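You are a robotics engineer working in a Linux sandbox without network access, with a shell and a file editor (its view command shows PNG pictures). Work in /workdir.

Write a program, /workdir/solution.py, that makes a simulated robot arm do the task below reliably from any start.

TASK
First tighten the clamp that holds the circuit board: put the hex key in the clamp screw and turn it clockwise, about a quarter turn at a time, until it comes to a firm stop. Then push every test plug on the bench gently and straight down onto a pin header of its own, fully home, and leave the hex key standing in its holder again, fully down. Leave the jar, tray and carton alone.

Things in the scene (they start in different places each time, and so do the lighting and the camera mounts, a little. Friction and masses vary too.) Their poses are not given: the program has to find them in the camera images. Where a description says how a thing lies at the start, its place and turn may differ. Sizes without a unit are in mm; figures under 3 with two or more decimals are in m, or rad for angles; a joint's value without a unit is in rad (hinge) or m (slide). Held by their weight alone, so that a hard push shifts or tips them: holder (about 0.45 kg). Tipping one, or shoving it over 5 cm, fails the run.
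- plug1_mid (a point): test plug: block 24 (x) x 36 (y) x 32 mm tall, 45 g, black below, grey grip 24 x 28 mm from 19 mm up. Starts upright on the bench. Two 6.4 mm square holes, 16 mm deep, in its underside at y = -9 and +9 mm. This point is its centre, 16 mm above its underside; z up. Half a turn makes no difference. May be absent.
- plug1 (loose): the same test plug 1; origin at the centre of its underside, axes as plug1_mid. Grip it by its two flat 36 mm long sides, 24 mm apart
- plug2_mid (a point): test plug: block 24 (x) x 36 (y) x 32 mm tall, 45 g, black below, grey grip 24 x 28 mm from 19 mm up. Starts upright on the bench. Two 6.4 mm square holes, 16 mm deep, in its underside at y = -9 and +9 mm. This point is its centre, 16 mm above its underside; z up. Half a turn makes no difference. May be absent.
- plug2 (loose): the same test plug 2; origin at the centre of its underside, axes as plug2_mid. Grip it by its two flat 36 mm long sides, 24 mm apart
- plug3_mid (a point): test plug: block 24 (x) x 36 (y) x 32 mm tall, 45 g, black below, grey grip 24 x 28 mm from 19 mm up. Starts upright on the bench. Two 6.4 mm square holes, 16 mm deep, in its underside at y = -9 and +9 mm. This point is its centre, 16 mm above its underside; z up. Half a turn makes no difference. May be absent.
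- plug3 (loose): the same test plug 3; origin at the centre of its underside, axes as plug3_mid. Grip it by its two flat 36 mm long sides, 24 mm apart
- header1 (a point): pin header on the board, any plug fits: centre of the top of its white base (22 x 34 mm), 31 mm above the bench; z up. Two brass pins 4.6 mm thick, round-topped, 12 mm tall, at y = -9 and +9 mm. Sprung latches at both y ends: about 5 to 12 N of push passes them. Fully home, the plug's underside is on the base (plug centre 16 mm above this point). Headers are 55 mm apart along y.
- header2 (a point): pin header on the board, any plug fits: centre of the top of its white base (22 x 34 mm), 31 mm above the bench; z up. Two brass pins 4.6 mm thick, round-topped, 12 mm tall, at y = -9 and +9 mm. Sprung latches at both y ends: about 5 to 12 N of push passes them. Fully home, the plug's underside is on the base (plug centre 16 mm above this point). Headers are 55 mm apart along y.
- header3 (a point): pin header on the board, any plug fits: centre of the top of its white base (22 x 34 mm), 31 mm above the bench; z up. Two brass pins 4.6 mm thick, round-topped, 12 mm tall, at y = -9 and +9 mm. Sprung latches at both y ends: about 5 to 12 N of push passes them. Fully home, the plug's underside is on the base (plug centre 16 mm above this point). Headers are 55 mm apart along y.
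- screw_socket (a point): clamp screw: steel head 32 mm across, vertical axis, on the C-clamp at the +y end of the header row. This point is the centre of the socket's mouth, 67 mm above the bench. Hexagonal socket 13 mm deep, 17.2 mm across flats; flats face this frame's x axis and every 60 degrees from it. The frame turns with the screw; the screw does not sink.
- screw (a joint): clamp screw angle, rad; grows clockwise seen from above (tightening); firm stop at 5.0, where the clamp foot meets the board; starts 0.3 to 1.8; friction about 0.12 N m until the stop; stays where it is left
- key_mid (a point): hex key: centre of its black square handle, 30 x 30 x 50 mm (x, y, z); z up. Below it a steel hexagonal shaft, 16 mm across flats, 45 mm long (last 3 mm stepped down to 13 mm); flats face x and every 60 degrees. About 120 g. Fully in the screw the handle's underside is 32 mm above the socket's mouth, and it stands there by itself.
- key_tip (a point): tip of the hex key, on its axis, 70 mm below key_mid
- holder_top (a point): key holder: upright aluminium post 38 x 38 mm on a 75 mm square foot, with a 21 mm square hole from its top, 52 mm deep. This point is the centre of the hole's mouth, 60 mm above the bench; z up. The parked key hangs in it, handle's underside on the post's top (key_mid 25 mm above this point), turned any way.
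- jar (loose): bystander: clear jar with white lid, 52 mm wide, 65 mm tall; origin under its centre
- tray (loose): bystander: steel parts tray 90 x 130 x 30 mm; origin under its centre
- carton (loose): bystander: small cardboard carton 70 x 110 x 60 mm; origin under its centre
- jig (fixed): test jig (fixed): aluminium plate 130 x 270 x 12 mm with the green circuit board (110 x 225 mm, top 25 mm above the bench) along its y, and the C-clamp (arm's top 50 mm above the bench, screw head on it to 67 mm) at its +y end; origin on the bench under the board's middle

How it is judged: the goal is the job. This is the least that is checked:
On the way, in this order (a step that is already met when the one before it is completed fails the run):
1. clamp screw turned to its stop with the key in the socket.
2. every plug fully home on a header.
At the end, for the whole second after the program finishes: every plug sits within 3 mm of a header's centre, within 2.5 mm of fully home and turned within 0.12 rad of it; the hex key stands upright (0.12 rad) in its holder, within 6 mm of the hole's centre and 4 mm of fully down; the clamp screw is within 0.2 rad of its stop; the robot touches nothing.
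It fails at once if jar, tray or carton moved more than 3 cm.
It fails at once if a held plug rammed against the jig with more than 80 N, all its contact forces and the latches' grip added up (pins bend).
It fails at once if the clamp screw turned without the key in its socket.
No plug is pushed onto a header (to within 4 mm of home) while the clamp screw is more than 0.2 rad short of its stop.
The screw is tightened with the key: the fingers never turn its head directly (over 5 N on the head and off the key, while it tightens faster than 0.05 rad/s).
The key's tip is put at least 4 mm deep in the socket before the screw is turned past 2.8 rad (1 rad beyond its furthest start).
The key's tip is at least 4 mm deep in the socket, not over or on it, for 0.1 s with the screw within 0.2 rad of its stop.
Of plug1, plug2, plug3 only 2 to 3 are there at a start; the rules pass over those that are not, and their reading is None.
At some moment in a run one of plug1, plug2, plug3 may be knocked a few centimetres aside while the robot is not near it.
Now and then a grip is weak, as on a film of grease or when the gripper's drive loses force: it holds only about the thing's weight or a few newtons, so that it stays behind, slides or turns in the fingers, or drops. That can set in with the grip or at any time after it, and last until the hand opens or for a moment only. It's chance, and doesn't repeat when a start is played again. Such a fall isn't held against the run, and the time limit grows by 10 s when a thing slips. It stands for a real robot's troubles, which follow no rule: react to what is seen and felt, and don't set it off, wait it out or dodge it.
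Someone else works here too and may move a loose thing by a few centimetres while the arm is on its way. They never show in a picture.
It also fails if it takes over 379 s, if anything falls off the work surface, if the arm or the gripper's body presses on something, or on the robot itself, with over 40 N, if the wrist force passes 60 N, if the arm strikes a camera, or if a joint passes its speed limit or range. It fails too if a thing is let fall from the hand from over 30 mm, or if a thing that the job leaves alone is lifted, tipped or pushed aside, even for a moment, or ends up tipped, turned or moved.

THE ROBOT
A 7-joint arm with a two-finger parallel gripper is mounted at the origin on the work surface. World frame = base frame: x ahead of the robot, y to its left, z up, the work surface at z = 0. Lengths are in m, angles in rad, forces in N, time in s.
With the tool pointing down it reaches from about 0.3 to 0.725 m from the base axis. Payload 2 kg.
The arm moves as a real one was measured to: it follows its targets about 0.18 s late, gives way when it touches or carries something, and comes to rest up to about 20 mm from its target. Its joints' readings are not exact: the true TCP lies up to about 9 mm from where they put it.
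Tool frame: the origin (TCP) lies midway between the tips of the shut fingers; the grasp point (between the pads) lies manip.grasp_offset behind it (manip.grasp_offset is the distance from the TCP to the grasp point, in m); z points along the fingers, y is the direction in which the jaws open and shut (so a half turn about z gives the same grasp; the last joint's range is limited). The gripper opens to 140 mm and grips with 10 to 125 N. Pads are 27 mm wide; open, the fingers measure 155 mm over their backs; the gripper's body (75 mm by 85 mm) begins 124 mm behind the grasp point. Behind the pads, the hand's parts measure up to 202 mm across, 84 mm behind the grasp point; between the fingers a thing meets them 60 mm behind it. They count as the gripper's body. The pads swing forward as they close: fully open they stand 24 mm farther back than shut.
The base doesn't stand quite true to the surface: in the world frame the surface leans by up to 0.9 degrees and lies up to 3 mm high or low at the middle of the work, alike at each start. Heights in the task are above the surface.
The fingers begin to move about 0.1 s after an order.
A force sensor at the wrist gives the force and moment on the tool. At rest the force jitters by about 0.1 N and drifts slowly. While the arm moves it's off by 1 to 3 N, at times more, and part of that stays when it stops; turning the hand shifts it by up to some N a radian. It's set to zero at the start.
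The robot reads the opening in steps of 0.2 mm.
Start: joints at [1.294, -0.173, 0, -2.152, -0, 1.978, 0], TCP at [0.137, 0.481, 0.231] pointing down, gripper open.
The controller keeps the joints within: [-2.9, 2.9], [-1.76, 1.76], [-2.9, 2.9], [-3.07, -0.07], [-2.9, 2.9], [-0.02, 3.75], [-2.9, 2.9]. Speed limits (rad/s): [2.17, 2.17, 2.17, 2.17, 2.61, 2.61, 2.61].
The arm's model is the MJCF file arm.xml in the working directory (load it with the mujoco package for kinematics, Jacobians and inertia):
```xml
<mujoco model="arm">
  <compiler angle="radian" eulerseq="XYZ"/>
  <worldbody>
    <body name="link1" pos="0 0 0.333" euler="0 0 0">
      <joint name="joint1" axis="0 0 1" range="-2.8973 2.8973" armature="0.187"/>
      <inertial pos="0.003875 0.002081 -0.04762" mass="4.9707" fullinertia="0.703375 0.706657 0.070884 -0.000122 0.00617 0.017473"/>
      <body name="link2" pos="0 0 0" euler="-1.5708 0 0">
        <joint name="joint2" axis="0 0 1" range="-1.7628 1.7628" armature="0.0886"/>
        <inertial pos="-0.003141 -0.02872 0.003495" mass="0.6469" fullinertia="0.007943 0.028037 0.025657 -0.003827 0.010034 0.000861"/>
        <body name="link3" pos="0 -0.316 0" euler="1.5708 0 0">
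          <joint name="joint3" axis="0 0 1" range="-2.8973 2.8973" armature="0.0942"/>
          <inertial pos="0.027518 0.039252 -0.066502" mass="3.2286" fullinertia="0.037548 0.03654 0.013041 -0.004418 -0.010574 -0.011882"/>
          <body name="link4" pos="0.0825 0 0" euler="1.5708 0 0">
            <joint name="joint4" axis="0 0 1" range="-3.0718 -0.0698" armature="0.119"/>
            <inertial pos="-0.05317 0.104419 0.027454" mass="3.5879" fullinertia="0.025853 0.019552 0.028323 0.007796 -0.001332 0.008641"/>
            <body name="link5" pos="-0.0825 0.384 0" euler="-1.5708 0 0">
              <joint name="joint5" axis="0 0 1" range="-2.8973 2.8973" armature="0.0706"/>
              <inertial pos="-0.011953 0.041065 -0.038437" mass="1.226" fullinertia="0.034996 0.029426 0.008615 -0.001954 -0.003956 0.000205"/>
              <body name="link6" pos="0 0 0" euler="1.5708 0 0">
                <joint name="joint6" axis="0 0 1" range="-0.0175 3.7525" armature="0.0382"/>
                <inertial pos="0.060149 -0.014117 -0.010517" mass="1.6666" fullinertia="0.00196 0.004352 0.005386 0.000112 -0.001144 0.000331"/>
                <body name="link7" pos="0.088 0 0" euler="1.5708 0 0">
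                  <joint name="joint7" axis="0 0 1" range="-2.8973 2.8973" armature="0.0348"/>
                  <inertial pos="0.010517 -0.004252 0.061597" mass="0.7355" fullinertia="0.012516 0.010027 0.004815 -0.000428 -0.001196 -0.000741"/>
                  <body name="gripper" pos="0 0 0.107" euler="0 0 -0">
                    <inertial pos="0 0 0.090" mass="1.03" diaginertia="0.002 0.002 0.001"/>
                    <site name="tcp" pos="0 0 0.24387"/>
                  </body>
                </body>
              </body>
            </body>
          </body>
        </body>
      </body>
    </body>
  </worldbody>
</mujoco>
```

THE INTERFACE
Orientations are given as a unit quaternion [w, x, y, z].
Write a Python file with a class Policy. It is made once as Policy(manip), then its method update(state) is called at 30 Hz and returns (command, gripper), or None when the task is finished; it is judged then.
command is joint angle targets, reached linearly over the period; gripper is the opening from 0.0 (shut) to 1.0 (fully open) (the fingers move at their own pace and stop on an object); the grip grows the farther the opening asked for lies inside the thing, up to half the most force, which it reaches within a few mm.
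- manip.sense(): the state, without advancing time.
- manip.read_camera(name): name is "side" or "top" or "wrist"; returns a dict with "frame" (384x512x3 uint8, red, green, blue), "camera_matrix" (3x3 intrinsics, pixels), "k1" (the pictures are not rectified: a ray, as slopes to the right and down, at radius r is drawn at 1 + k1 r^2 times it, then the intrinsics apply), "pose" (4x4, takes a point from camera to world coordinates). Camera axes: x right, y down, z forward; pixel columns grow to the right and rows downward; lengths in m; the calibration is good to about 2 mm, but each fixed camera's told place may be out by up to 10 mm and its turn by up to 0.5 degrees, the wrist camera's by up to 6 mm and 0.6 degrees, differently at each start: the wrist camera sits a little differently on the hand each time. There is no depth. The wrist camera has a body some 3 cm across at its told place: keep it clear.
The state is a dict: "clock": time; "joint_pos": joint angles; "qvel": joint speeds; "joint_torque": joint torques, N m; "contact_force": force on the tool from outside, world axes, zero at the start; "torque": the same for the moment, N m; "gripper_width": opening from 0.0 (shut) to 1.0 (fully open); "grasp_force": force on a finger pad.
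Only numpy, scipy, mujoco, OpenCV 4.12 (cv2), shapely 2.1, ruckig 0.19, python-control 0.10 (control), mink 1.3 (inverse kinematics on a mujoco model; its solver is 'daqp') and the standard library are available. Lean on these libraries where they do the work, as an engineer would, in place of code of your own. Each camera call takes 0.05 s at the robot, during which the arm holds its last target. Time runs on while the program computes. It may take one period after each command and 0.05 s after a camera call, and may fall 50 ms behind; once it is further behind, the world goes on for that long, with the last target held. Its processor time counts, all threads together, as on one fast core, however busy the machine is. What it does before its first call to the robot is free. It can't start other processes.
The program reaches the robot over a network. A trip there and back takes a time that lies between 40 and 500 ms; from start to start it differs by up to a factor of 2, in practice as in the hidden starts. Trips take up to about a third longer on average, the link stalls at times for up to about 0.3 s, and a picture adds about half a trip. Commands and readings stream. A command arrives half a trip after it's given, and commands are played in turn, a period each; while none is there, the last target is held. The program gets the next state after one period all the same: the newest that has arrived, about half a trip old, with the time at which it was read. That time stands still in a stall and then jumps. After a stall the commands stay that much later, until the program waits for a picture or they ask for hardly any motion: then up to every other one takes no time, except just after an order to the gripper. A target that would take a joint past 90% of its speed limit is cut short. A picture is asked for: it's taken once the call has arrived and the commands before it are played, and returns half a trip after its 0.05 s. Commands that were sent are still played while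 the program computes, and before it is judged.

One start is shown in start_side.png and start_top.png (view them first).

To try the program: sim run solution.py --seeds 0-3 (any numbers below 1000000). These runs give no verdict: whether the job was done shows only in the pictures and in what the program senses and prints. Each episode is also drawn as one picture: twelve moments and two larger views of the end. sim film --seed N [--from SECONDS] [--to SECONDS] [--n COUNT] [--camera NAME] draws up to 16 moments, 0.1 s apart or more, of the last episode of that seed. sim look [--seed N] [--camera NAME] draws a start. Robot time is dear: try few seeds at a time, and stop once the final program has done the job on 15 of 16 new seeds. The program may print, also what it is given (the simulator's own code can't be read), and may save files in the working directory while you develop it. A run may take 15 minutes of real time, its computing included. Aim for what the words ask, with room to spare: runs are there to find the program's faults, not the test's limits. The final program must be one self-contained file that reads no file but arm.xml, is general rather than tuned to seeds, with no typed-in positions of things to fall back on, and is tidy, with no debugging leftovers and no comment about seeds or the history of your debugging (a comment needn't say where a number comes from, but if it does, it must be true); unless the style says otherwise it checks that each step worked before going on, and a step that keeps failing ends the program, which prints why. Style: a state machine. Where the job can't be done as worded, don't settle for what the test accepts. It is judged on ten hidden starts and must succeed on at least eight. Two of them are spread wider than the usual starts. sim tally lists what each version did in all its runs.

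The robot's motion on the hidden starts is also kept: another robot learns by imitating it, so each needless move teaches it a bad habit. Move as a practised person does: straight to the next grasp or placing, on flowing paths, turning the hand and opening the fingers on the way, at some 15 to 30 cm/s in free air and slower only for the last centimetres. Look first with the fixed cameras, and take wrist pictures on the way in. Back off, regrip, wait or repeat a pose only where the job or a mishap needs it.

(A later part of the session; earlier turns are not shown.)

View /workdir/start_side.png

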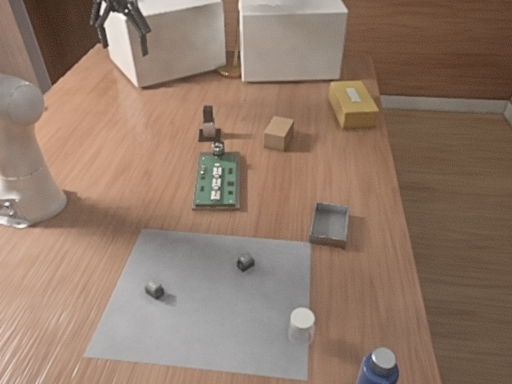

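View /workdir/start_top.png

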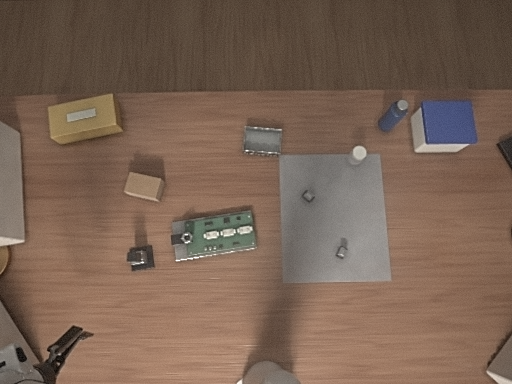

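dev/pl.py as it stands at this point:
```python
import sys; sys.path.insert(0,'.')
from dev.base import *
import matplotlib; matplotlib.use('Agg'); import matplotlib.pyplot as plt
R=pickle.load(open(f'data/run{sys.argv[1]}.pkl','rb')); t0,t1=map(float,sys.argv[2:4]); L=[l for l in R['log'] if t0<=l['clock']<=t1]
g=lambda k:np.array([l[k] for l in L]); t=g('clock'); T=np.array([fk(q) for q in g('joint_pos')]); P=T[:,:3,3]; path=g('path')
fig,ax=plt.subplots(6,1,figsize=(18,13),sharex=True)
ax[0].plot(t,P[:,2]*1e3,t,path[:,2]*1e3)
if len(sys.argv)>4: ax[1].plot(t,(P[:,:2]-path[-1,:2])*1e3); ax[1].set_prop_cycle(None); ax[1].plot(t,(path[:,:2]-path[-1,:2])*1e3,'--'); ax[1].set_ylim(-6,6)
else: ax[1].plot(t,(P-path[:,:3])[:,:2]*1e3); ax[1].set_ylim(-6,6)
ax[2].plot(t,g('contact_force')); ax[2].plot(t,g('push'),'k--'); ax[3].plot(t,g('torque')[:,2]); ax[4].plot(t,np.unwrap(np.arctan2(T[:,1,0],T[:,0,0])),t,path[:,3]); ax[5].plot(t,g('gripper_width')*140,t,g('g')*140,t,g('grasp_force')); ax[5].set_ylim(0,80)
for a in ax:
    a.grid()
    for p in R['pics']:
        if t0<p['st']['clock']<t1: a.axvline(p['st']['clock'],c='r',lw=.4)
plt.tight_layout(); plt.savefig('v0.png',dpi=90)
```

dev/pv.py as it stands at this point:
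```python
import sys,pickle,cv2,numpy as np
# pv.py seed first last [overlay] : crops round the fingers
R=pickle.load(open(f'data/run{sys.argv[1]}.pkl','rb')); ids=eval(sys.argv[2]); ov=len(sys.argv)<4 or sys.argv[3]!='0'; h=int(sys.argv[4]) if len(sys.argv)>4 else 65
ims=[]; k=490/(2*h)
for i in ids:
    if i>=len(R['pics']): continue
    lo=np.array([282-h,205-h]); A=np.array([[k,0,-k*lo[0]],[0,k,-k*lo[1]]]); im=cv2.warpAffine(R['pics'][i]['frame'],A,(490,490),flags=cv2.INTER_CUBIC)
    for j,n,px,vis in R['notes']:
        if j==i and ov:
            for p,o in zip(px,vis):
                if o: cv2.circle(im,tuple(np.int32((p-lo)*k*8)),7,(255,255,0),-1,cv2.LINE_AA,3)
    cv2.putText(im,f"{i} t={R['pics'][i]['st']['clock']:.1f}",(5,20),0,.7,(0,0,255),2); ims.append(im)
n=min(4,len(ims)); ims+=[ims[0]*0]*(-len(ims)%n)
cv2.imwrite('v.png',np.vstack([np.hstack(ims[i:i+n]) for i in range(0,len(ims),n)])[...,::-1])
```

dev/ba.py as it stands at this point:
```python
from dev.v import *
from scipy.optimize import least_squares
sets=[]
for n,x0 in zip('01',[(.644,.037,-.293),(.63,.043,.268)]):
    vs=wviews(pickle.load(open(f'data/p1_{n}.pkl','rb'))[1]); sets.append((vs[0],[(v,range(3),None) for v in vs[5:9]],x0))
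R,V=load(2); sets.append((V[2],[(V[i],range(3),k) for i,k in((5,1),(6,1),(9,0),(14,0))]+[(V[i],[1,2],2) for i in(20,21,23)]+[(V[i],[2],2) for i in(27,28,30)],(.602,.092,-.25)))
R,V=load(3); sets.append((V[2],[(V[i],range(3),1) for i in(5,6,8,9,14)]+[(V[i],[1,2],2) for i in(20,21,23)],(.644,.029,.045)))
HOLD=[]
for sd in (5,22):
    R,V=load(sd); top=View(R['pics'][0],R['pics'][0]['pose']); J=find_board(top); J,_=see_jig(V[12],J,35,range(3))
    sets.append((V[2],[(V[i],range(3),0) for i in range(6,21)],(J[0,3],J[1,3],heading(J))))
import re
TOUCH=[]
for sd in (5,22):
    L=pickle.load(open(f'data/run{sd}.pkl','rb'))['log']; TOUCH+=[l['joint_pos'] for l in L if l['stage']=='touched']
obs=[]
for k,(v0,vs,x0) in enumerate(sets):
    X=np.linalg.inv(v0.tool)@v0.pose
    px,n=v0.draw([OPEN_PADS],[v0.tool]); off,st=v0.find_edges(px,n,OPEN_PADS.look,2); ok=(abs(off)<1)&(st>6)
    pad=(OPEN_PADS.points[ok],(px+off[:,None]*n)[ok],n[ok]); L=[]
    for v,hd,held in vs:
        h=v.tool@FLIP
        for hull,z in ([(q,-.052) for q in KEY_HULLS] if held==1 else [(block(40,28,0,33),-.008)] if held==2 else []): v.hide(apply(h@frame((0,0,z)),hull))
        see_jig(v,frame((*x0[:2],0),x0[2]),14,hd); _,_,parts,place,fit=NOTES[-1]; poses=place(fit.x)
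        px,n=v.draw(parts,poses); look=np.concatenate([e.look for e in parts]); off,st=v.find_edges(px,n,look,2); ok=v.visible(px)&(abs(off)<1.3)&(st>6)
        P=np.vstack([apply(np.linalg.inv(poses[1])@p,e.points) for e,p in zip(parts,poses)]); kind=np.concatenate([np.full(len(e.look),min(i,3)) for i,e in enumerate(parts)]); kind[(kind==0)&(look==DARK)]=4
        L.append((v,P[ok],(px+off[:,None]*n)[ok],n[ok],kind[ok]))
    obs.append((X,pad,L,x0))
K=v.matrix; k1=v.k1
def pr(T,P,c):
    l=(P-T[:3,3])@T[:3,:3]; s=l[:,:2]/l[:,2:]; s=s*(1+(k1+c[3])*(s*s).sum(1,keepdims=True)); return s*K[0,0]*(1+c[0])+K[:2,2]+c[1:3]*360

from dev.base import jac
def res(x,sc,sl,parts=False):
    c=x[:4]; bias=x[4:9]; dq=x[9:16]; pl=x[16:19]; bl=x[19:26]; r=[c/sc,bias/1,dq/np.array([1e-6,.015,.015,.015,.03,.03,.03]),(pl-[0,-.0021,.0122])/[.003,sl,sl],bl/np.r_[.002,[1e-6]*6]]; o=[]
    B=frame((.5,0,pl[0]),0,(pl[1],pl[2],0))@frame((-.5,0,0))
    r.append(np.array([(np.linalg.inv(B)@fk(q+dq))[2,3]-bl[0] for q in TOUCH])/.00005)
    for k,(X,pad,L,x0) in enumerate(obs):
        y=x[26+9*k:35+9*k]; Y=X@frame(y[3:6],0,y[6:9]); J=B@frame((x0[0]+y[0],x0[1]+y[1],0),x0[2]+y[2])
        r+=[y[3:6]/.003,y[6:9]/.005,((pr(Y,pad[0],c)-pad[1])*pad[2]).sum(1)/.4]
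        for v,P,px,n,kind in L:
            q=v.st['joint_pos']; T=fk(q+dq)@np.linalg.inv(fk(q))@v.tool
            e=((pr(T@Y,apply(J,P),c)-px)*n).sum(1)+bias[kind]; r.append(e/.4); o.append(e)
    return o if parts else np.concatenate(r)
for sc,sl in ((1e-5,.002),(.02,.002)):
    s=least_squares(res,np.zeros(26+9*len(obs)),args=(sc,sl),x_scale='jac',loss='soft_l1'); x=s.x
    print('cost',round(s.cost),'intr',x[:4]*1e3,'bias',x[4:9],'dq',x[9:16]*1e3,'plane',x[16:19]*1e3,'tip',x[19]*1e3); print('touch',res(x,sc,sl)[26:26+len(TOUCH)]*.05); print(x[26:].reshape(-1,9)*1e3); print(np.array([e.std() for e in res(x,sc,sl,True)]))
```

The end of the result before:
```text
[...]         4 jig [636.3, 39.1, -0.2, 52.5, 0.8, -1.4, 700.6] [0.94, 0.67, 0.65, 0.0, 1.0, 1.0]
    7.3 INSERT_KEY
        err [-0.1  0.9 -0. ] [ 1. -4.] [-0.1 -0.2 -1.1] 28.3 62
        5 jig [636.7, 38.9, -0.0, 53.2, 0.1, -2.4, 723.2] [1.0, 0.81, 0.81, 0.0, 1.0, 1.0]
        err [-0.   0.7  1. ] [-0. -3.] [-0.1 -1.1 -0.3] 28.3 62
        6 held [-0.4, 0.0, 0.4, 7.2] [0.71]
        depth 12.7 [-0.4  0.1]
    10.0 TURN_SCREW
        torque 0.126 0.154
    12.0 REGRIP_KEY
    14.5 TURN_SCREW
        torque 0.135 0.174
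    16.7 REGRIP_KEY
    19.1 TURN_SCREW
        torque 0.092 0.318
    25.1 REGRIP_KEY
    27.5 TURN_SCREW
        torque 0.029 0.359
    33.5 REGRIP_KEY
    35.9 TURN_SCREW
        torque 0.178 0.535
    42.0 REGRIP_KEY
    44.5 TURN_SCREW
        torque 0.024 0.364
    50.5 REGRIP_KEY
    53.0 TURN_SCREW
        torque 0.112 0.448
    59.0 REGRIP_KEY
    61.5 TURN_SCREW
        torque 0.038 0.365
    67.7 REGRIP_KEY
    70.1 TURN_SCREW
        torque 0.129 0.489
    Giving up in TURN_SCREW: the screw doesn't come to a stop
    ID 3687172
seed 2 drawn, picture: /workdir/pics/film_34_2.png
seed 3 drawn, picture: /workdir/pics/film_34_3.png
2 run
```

```bash
cd /workdir; python dev/pl.py 3 7 43; python dev/pv.py 2 '[4,5,6,11,12,14,15,16]' 1 45
```

View /workdir/v0.png

View /workdir/v.png

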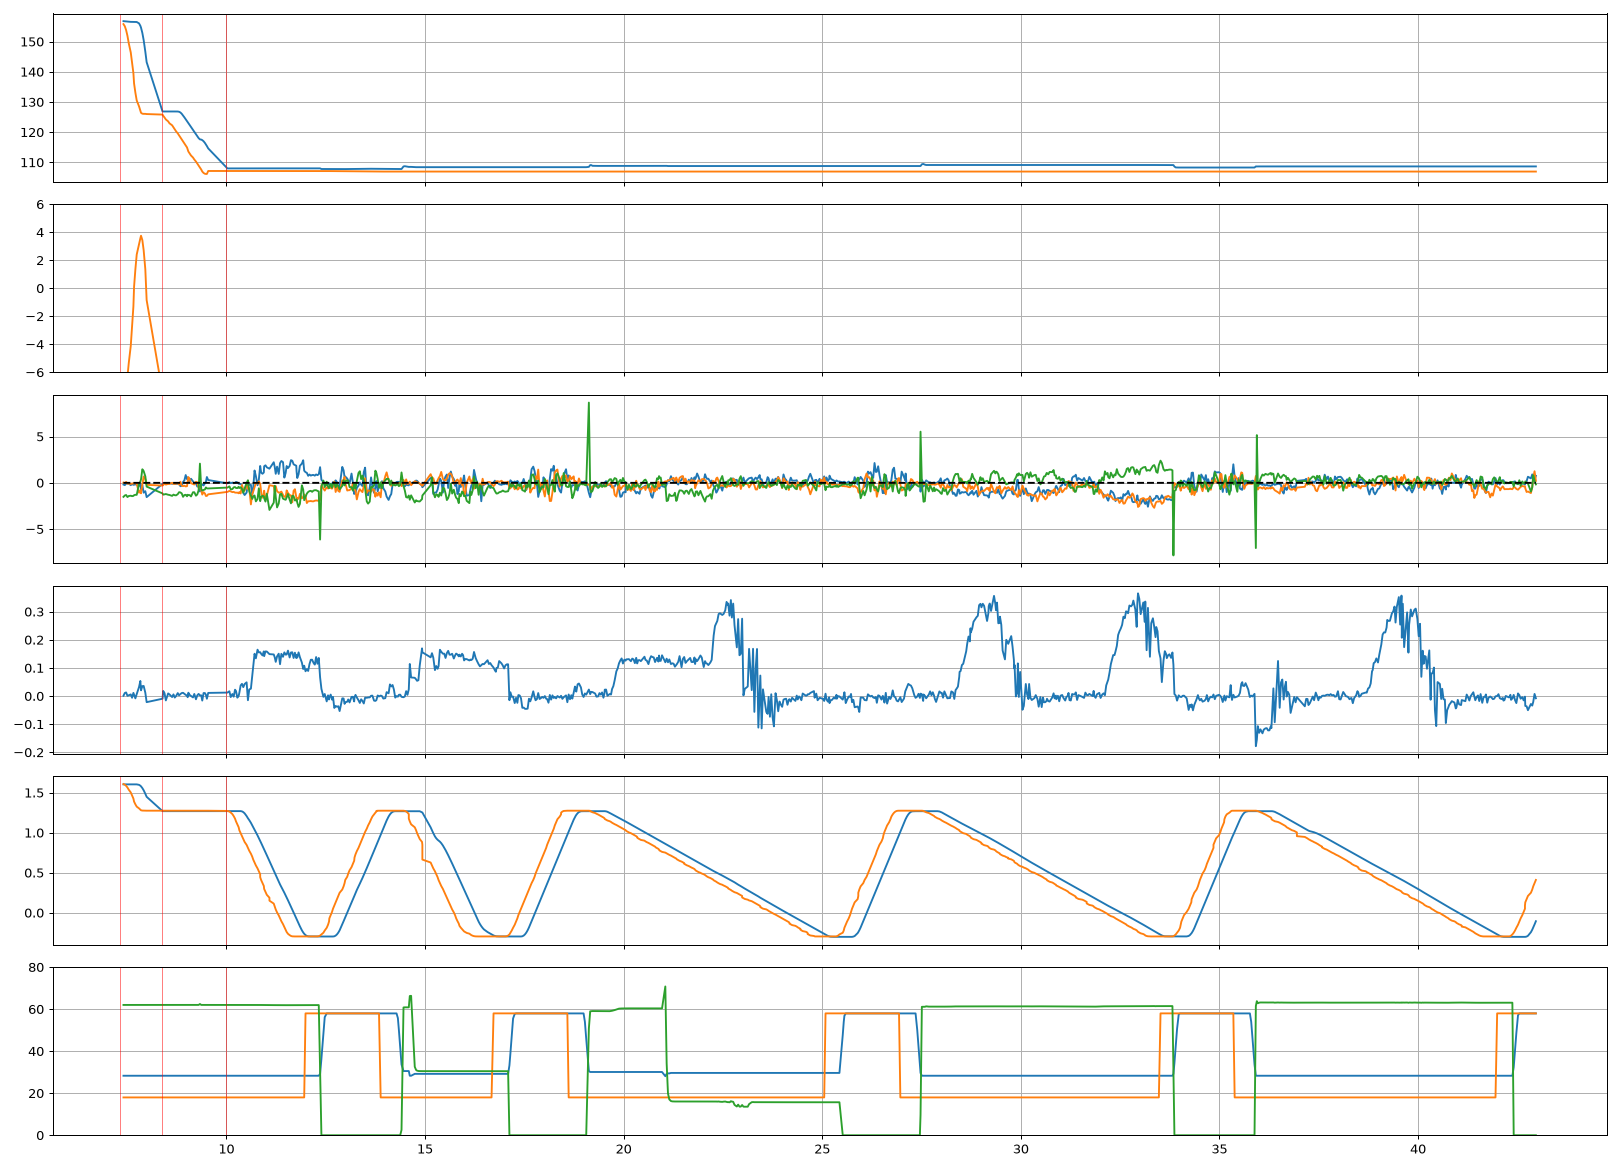

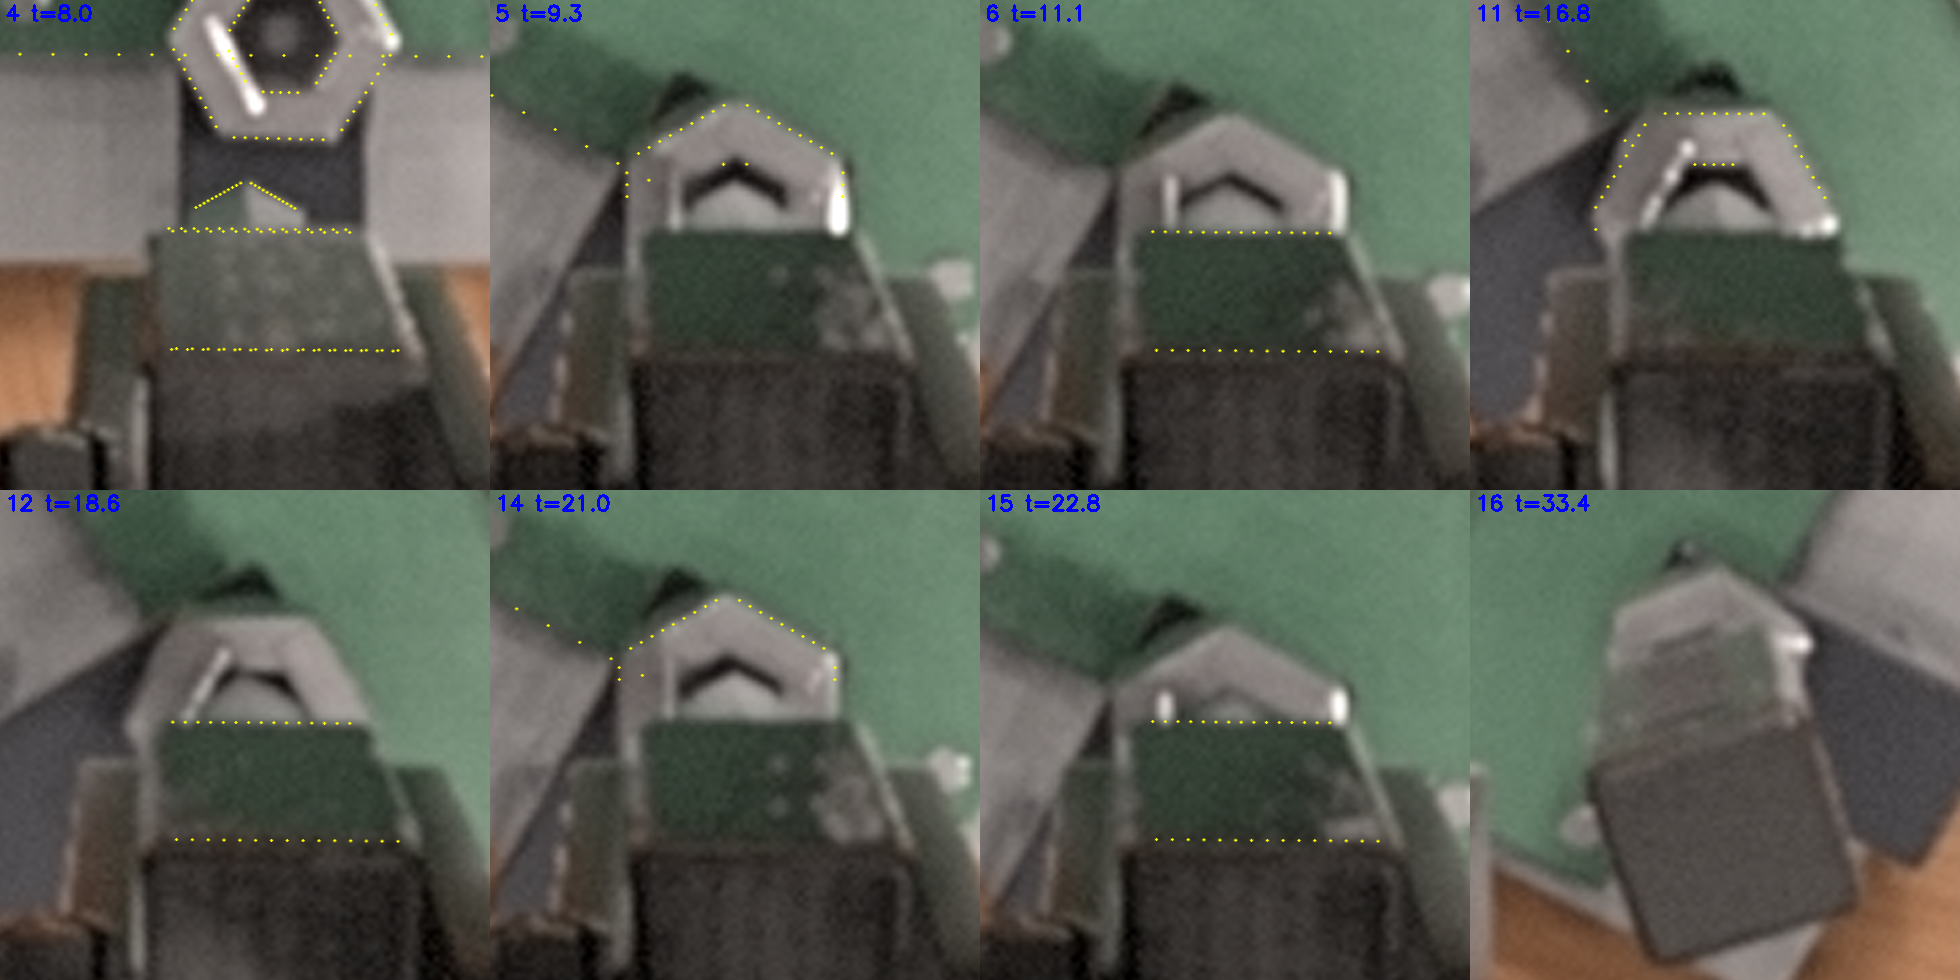

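```bash
cd /workdir; cat > dev/a6.py <<'E'
from dev.v import *
import matplotlib; matplotlib.use('Agg'); import matplotlib.pyplot as plt
from dev.base import M,D
fig,ax=plt.subplots(3,2,figsize=(18,11))
for k,sd in enumerate(sys.argv[1:3]):
    R=pickle.load(open(f'data/run{sd}.pkl','rb')); L=[l for l in R['log'] if l['clock']<float(sys.argv[3])]; g=lambda k:np.array([l[k] for l in L])
    t=g('clock'); q=g('joint_pos'); arm=Arm(); arm.anchor(q[0]); ref=[];G=[]
    for l in L:
        arm.path=l['path']; ref.append(arm.solve(l['joint_pos'])); D.qpos[:]=l['joint_pos']; mujoco.mj_forward(M,D); G.append(D.qfrc_bias.copy())
    ref=np.array(ref)
    ax[0,k].plot(t,q[:,4],t,ref[:,4]); ax[1,k].plot(t,(g('joint_torque')-G)[:,4]); ax[2,k].plot(t,(q-ref)*1e3); ax[2,k].set_ylim(-8,8); ax[2,k].legend(range(1,8))
for a in ax.flat:a.grid()
plt.tight_layout(); plt.savefig('v0.png',dpi=90)
E
python -m dev.a6 2 3 24; python - <<'E'
import pickle
L=pickle.load(open('data/run2.pkl','rb'))['log']; print([(round(l['clock'],1),round(l['gripper_width']*140,1),round(l['grasp_force'])) for l in L if 28<l['clock']<32.5][::4])
E
```

View /workdir/v0.png

```text
[(28.0, 30.8, 62), (28.1, 30.8, 62), (28.4, 30.8, 62), (28.5, 30.8, 62), (28.6, 30.8, 62), (28.7, 30.8, 62), (28.9, 30.8, 62), (29.0, 46.8, 0), (29.1, 58.0, 0), (29.3, 58.0, 0), (29.4, 58.0, 0), (29.6, 58.0, 0), (29.7, 58.0, 0), (29.8, 58.0, 0), (29.9, 58.0, 0), (30.0, 58.0, 0), (30.2, 58.0, 0), (30.3, 58.0, 0), (30.5, 58.0, 0), (30.6, 58.0, 0), (30.6, 58.0, 0), (30.9, 45.9, 0), (31.0, 33.9, 61), (31.1, 33.9, 61), (31.3, 33.9, 61), (31.4, 33.9, 61), (31.5, 33.9, 61), (31.7, 33.9, 61), (31.8, 33.9, 61), (31.9, 33.9, 61), (32.1, 33.9, 61), (32.2, 33.9, 61), (32.3, 52.2, 0), (32.5, 58.0, 0)]
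```

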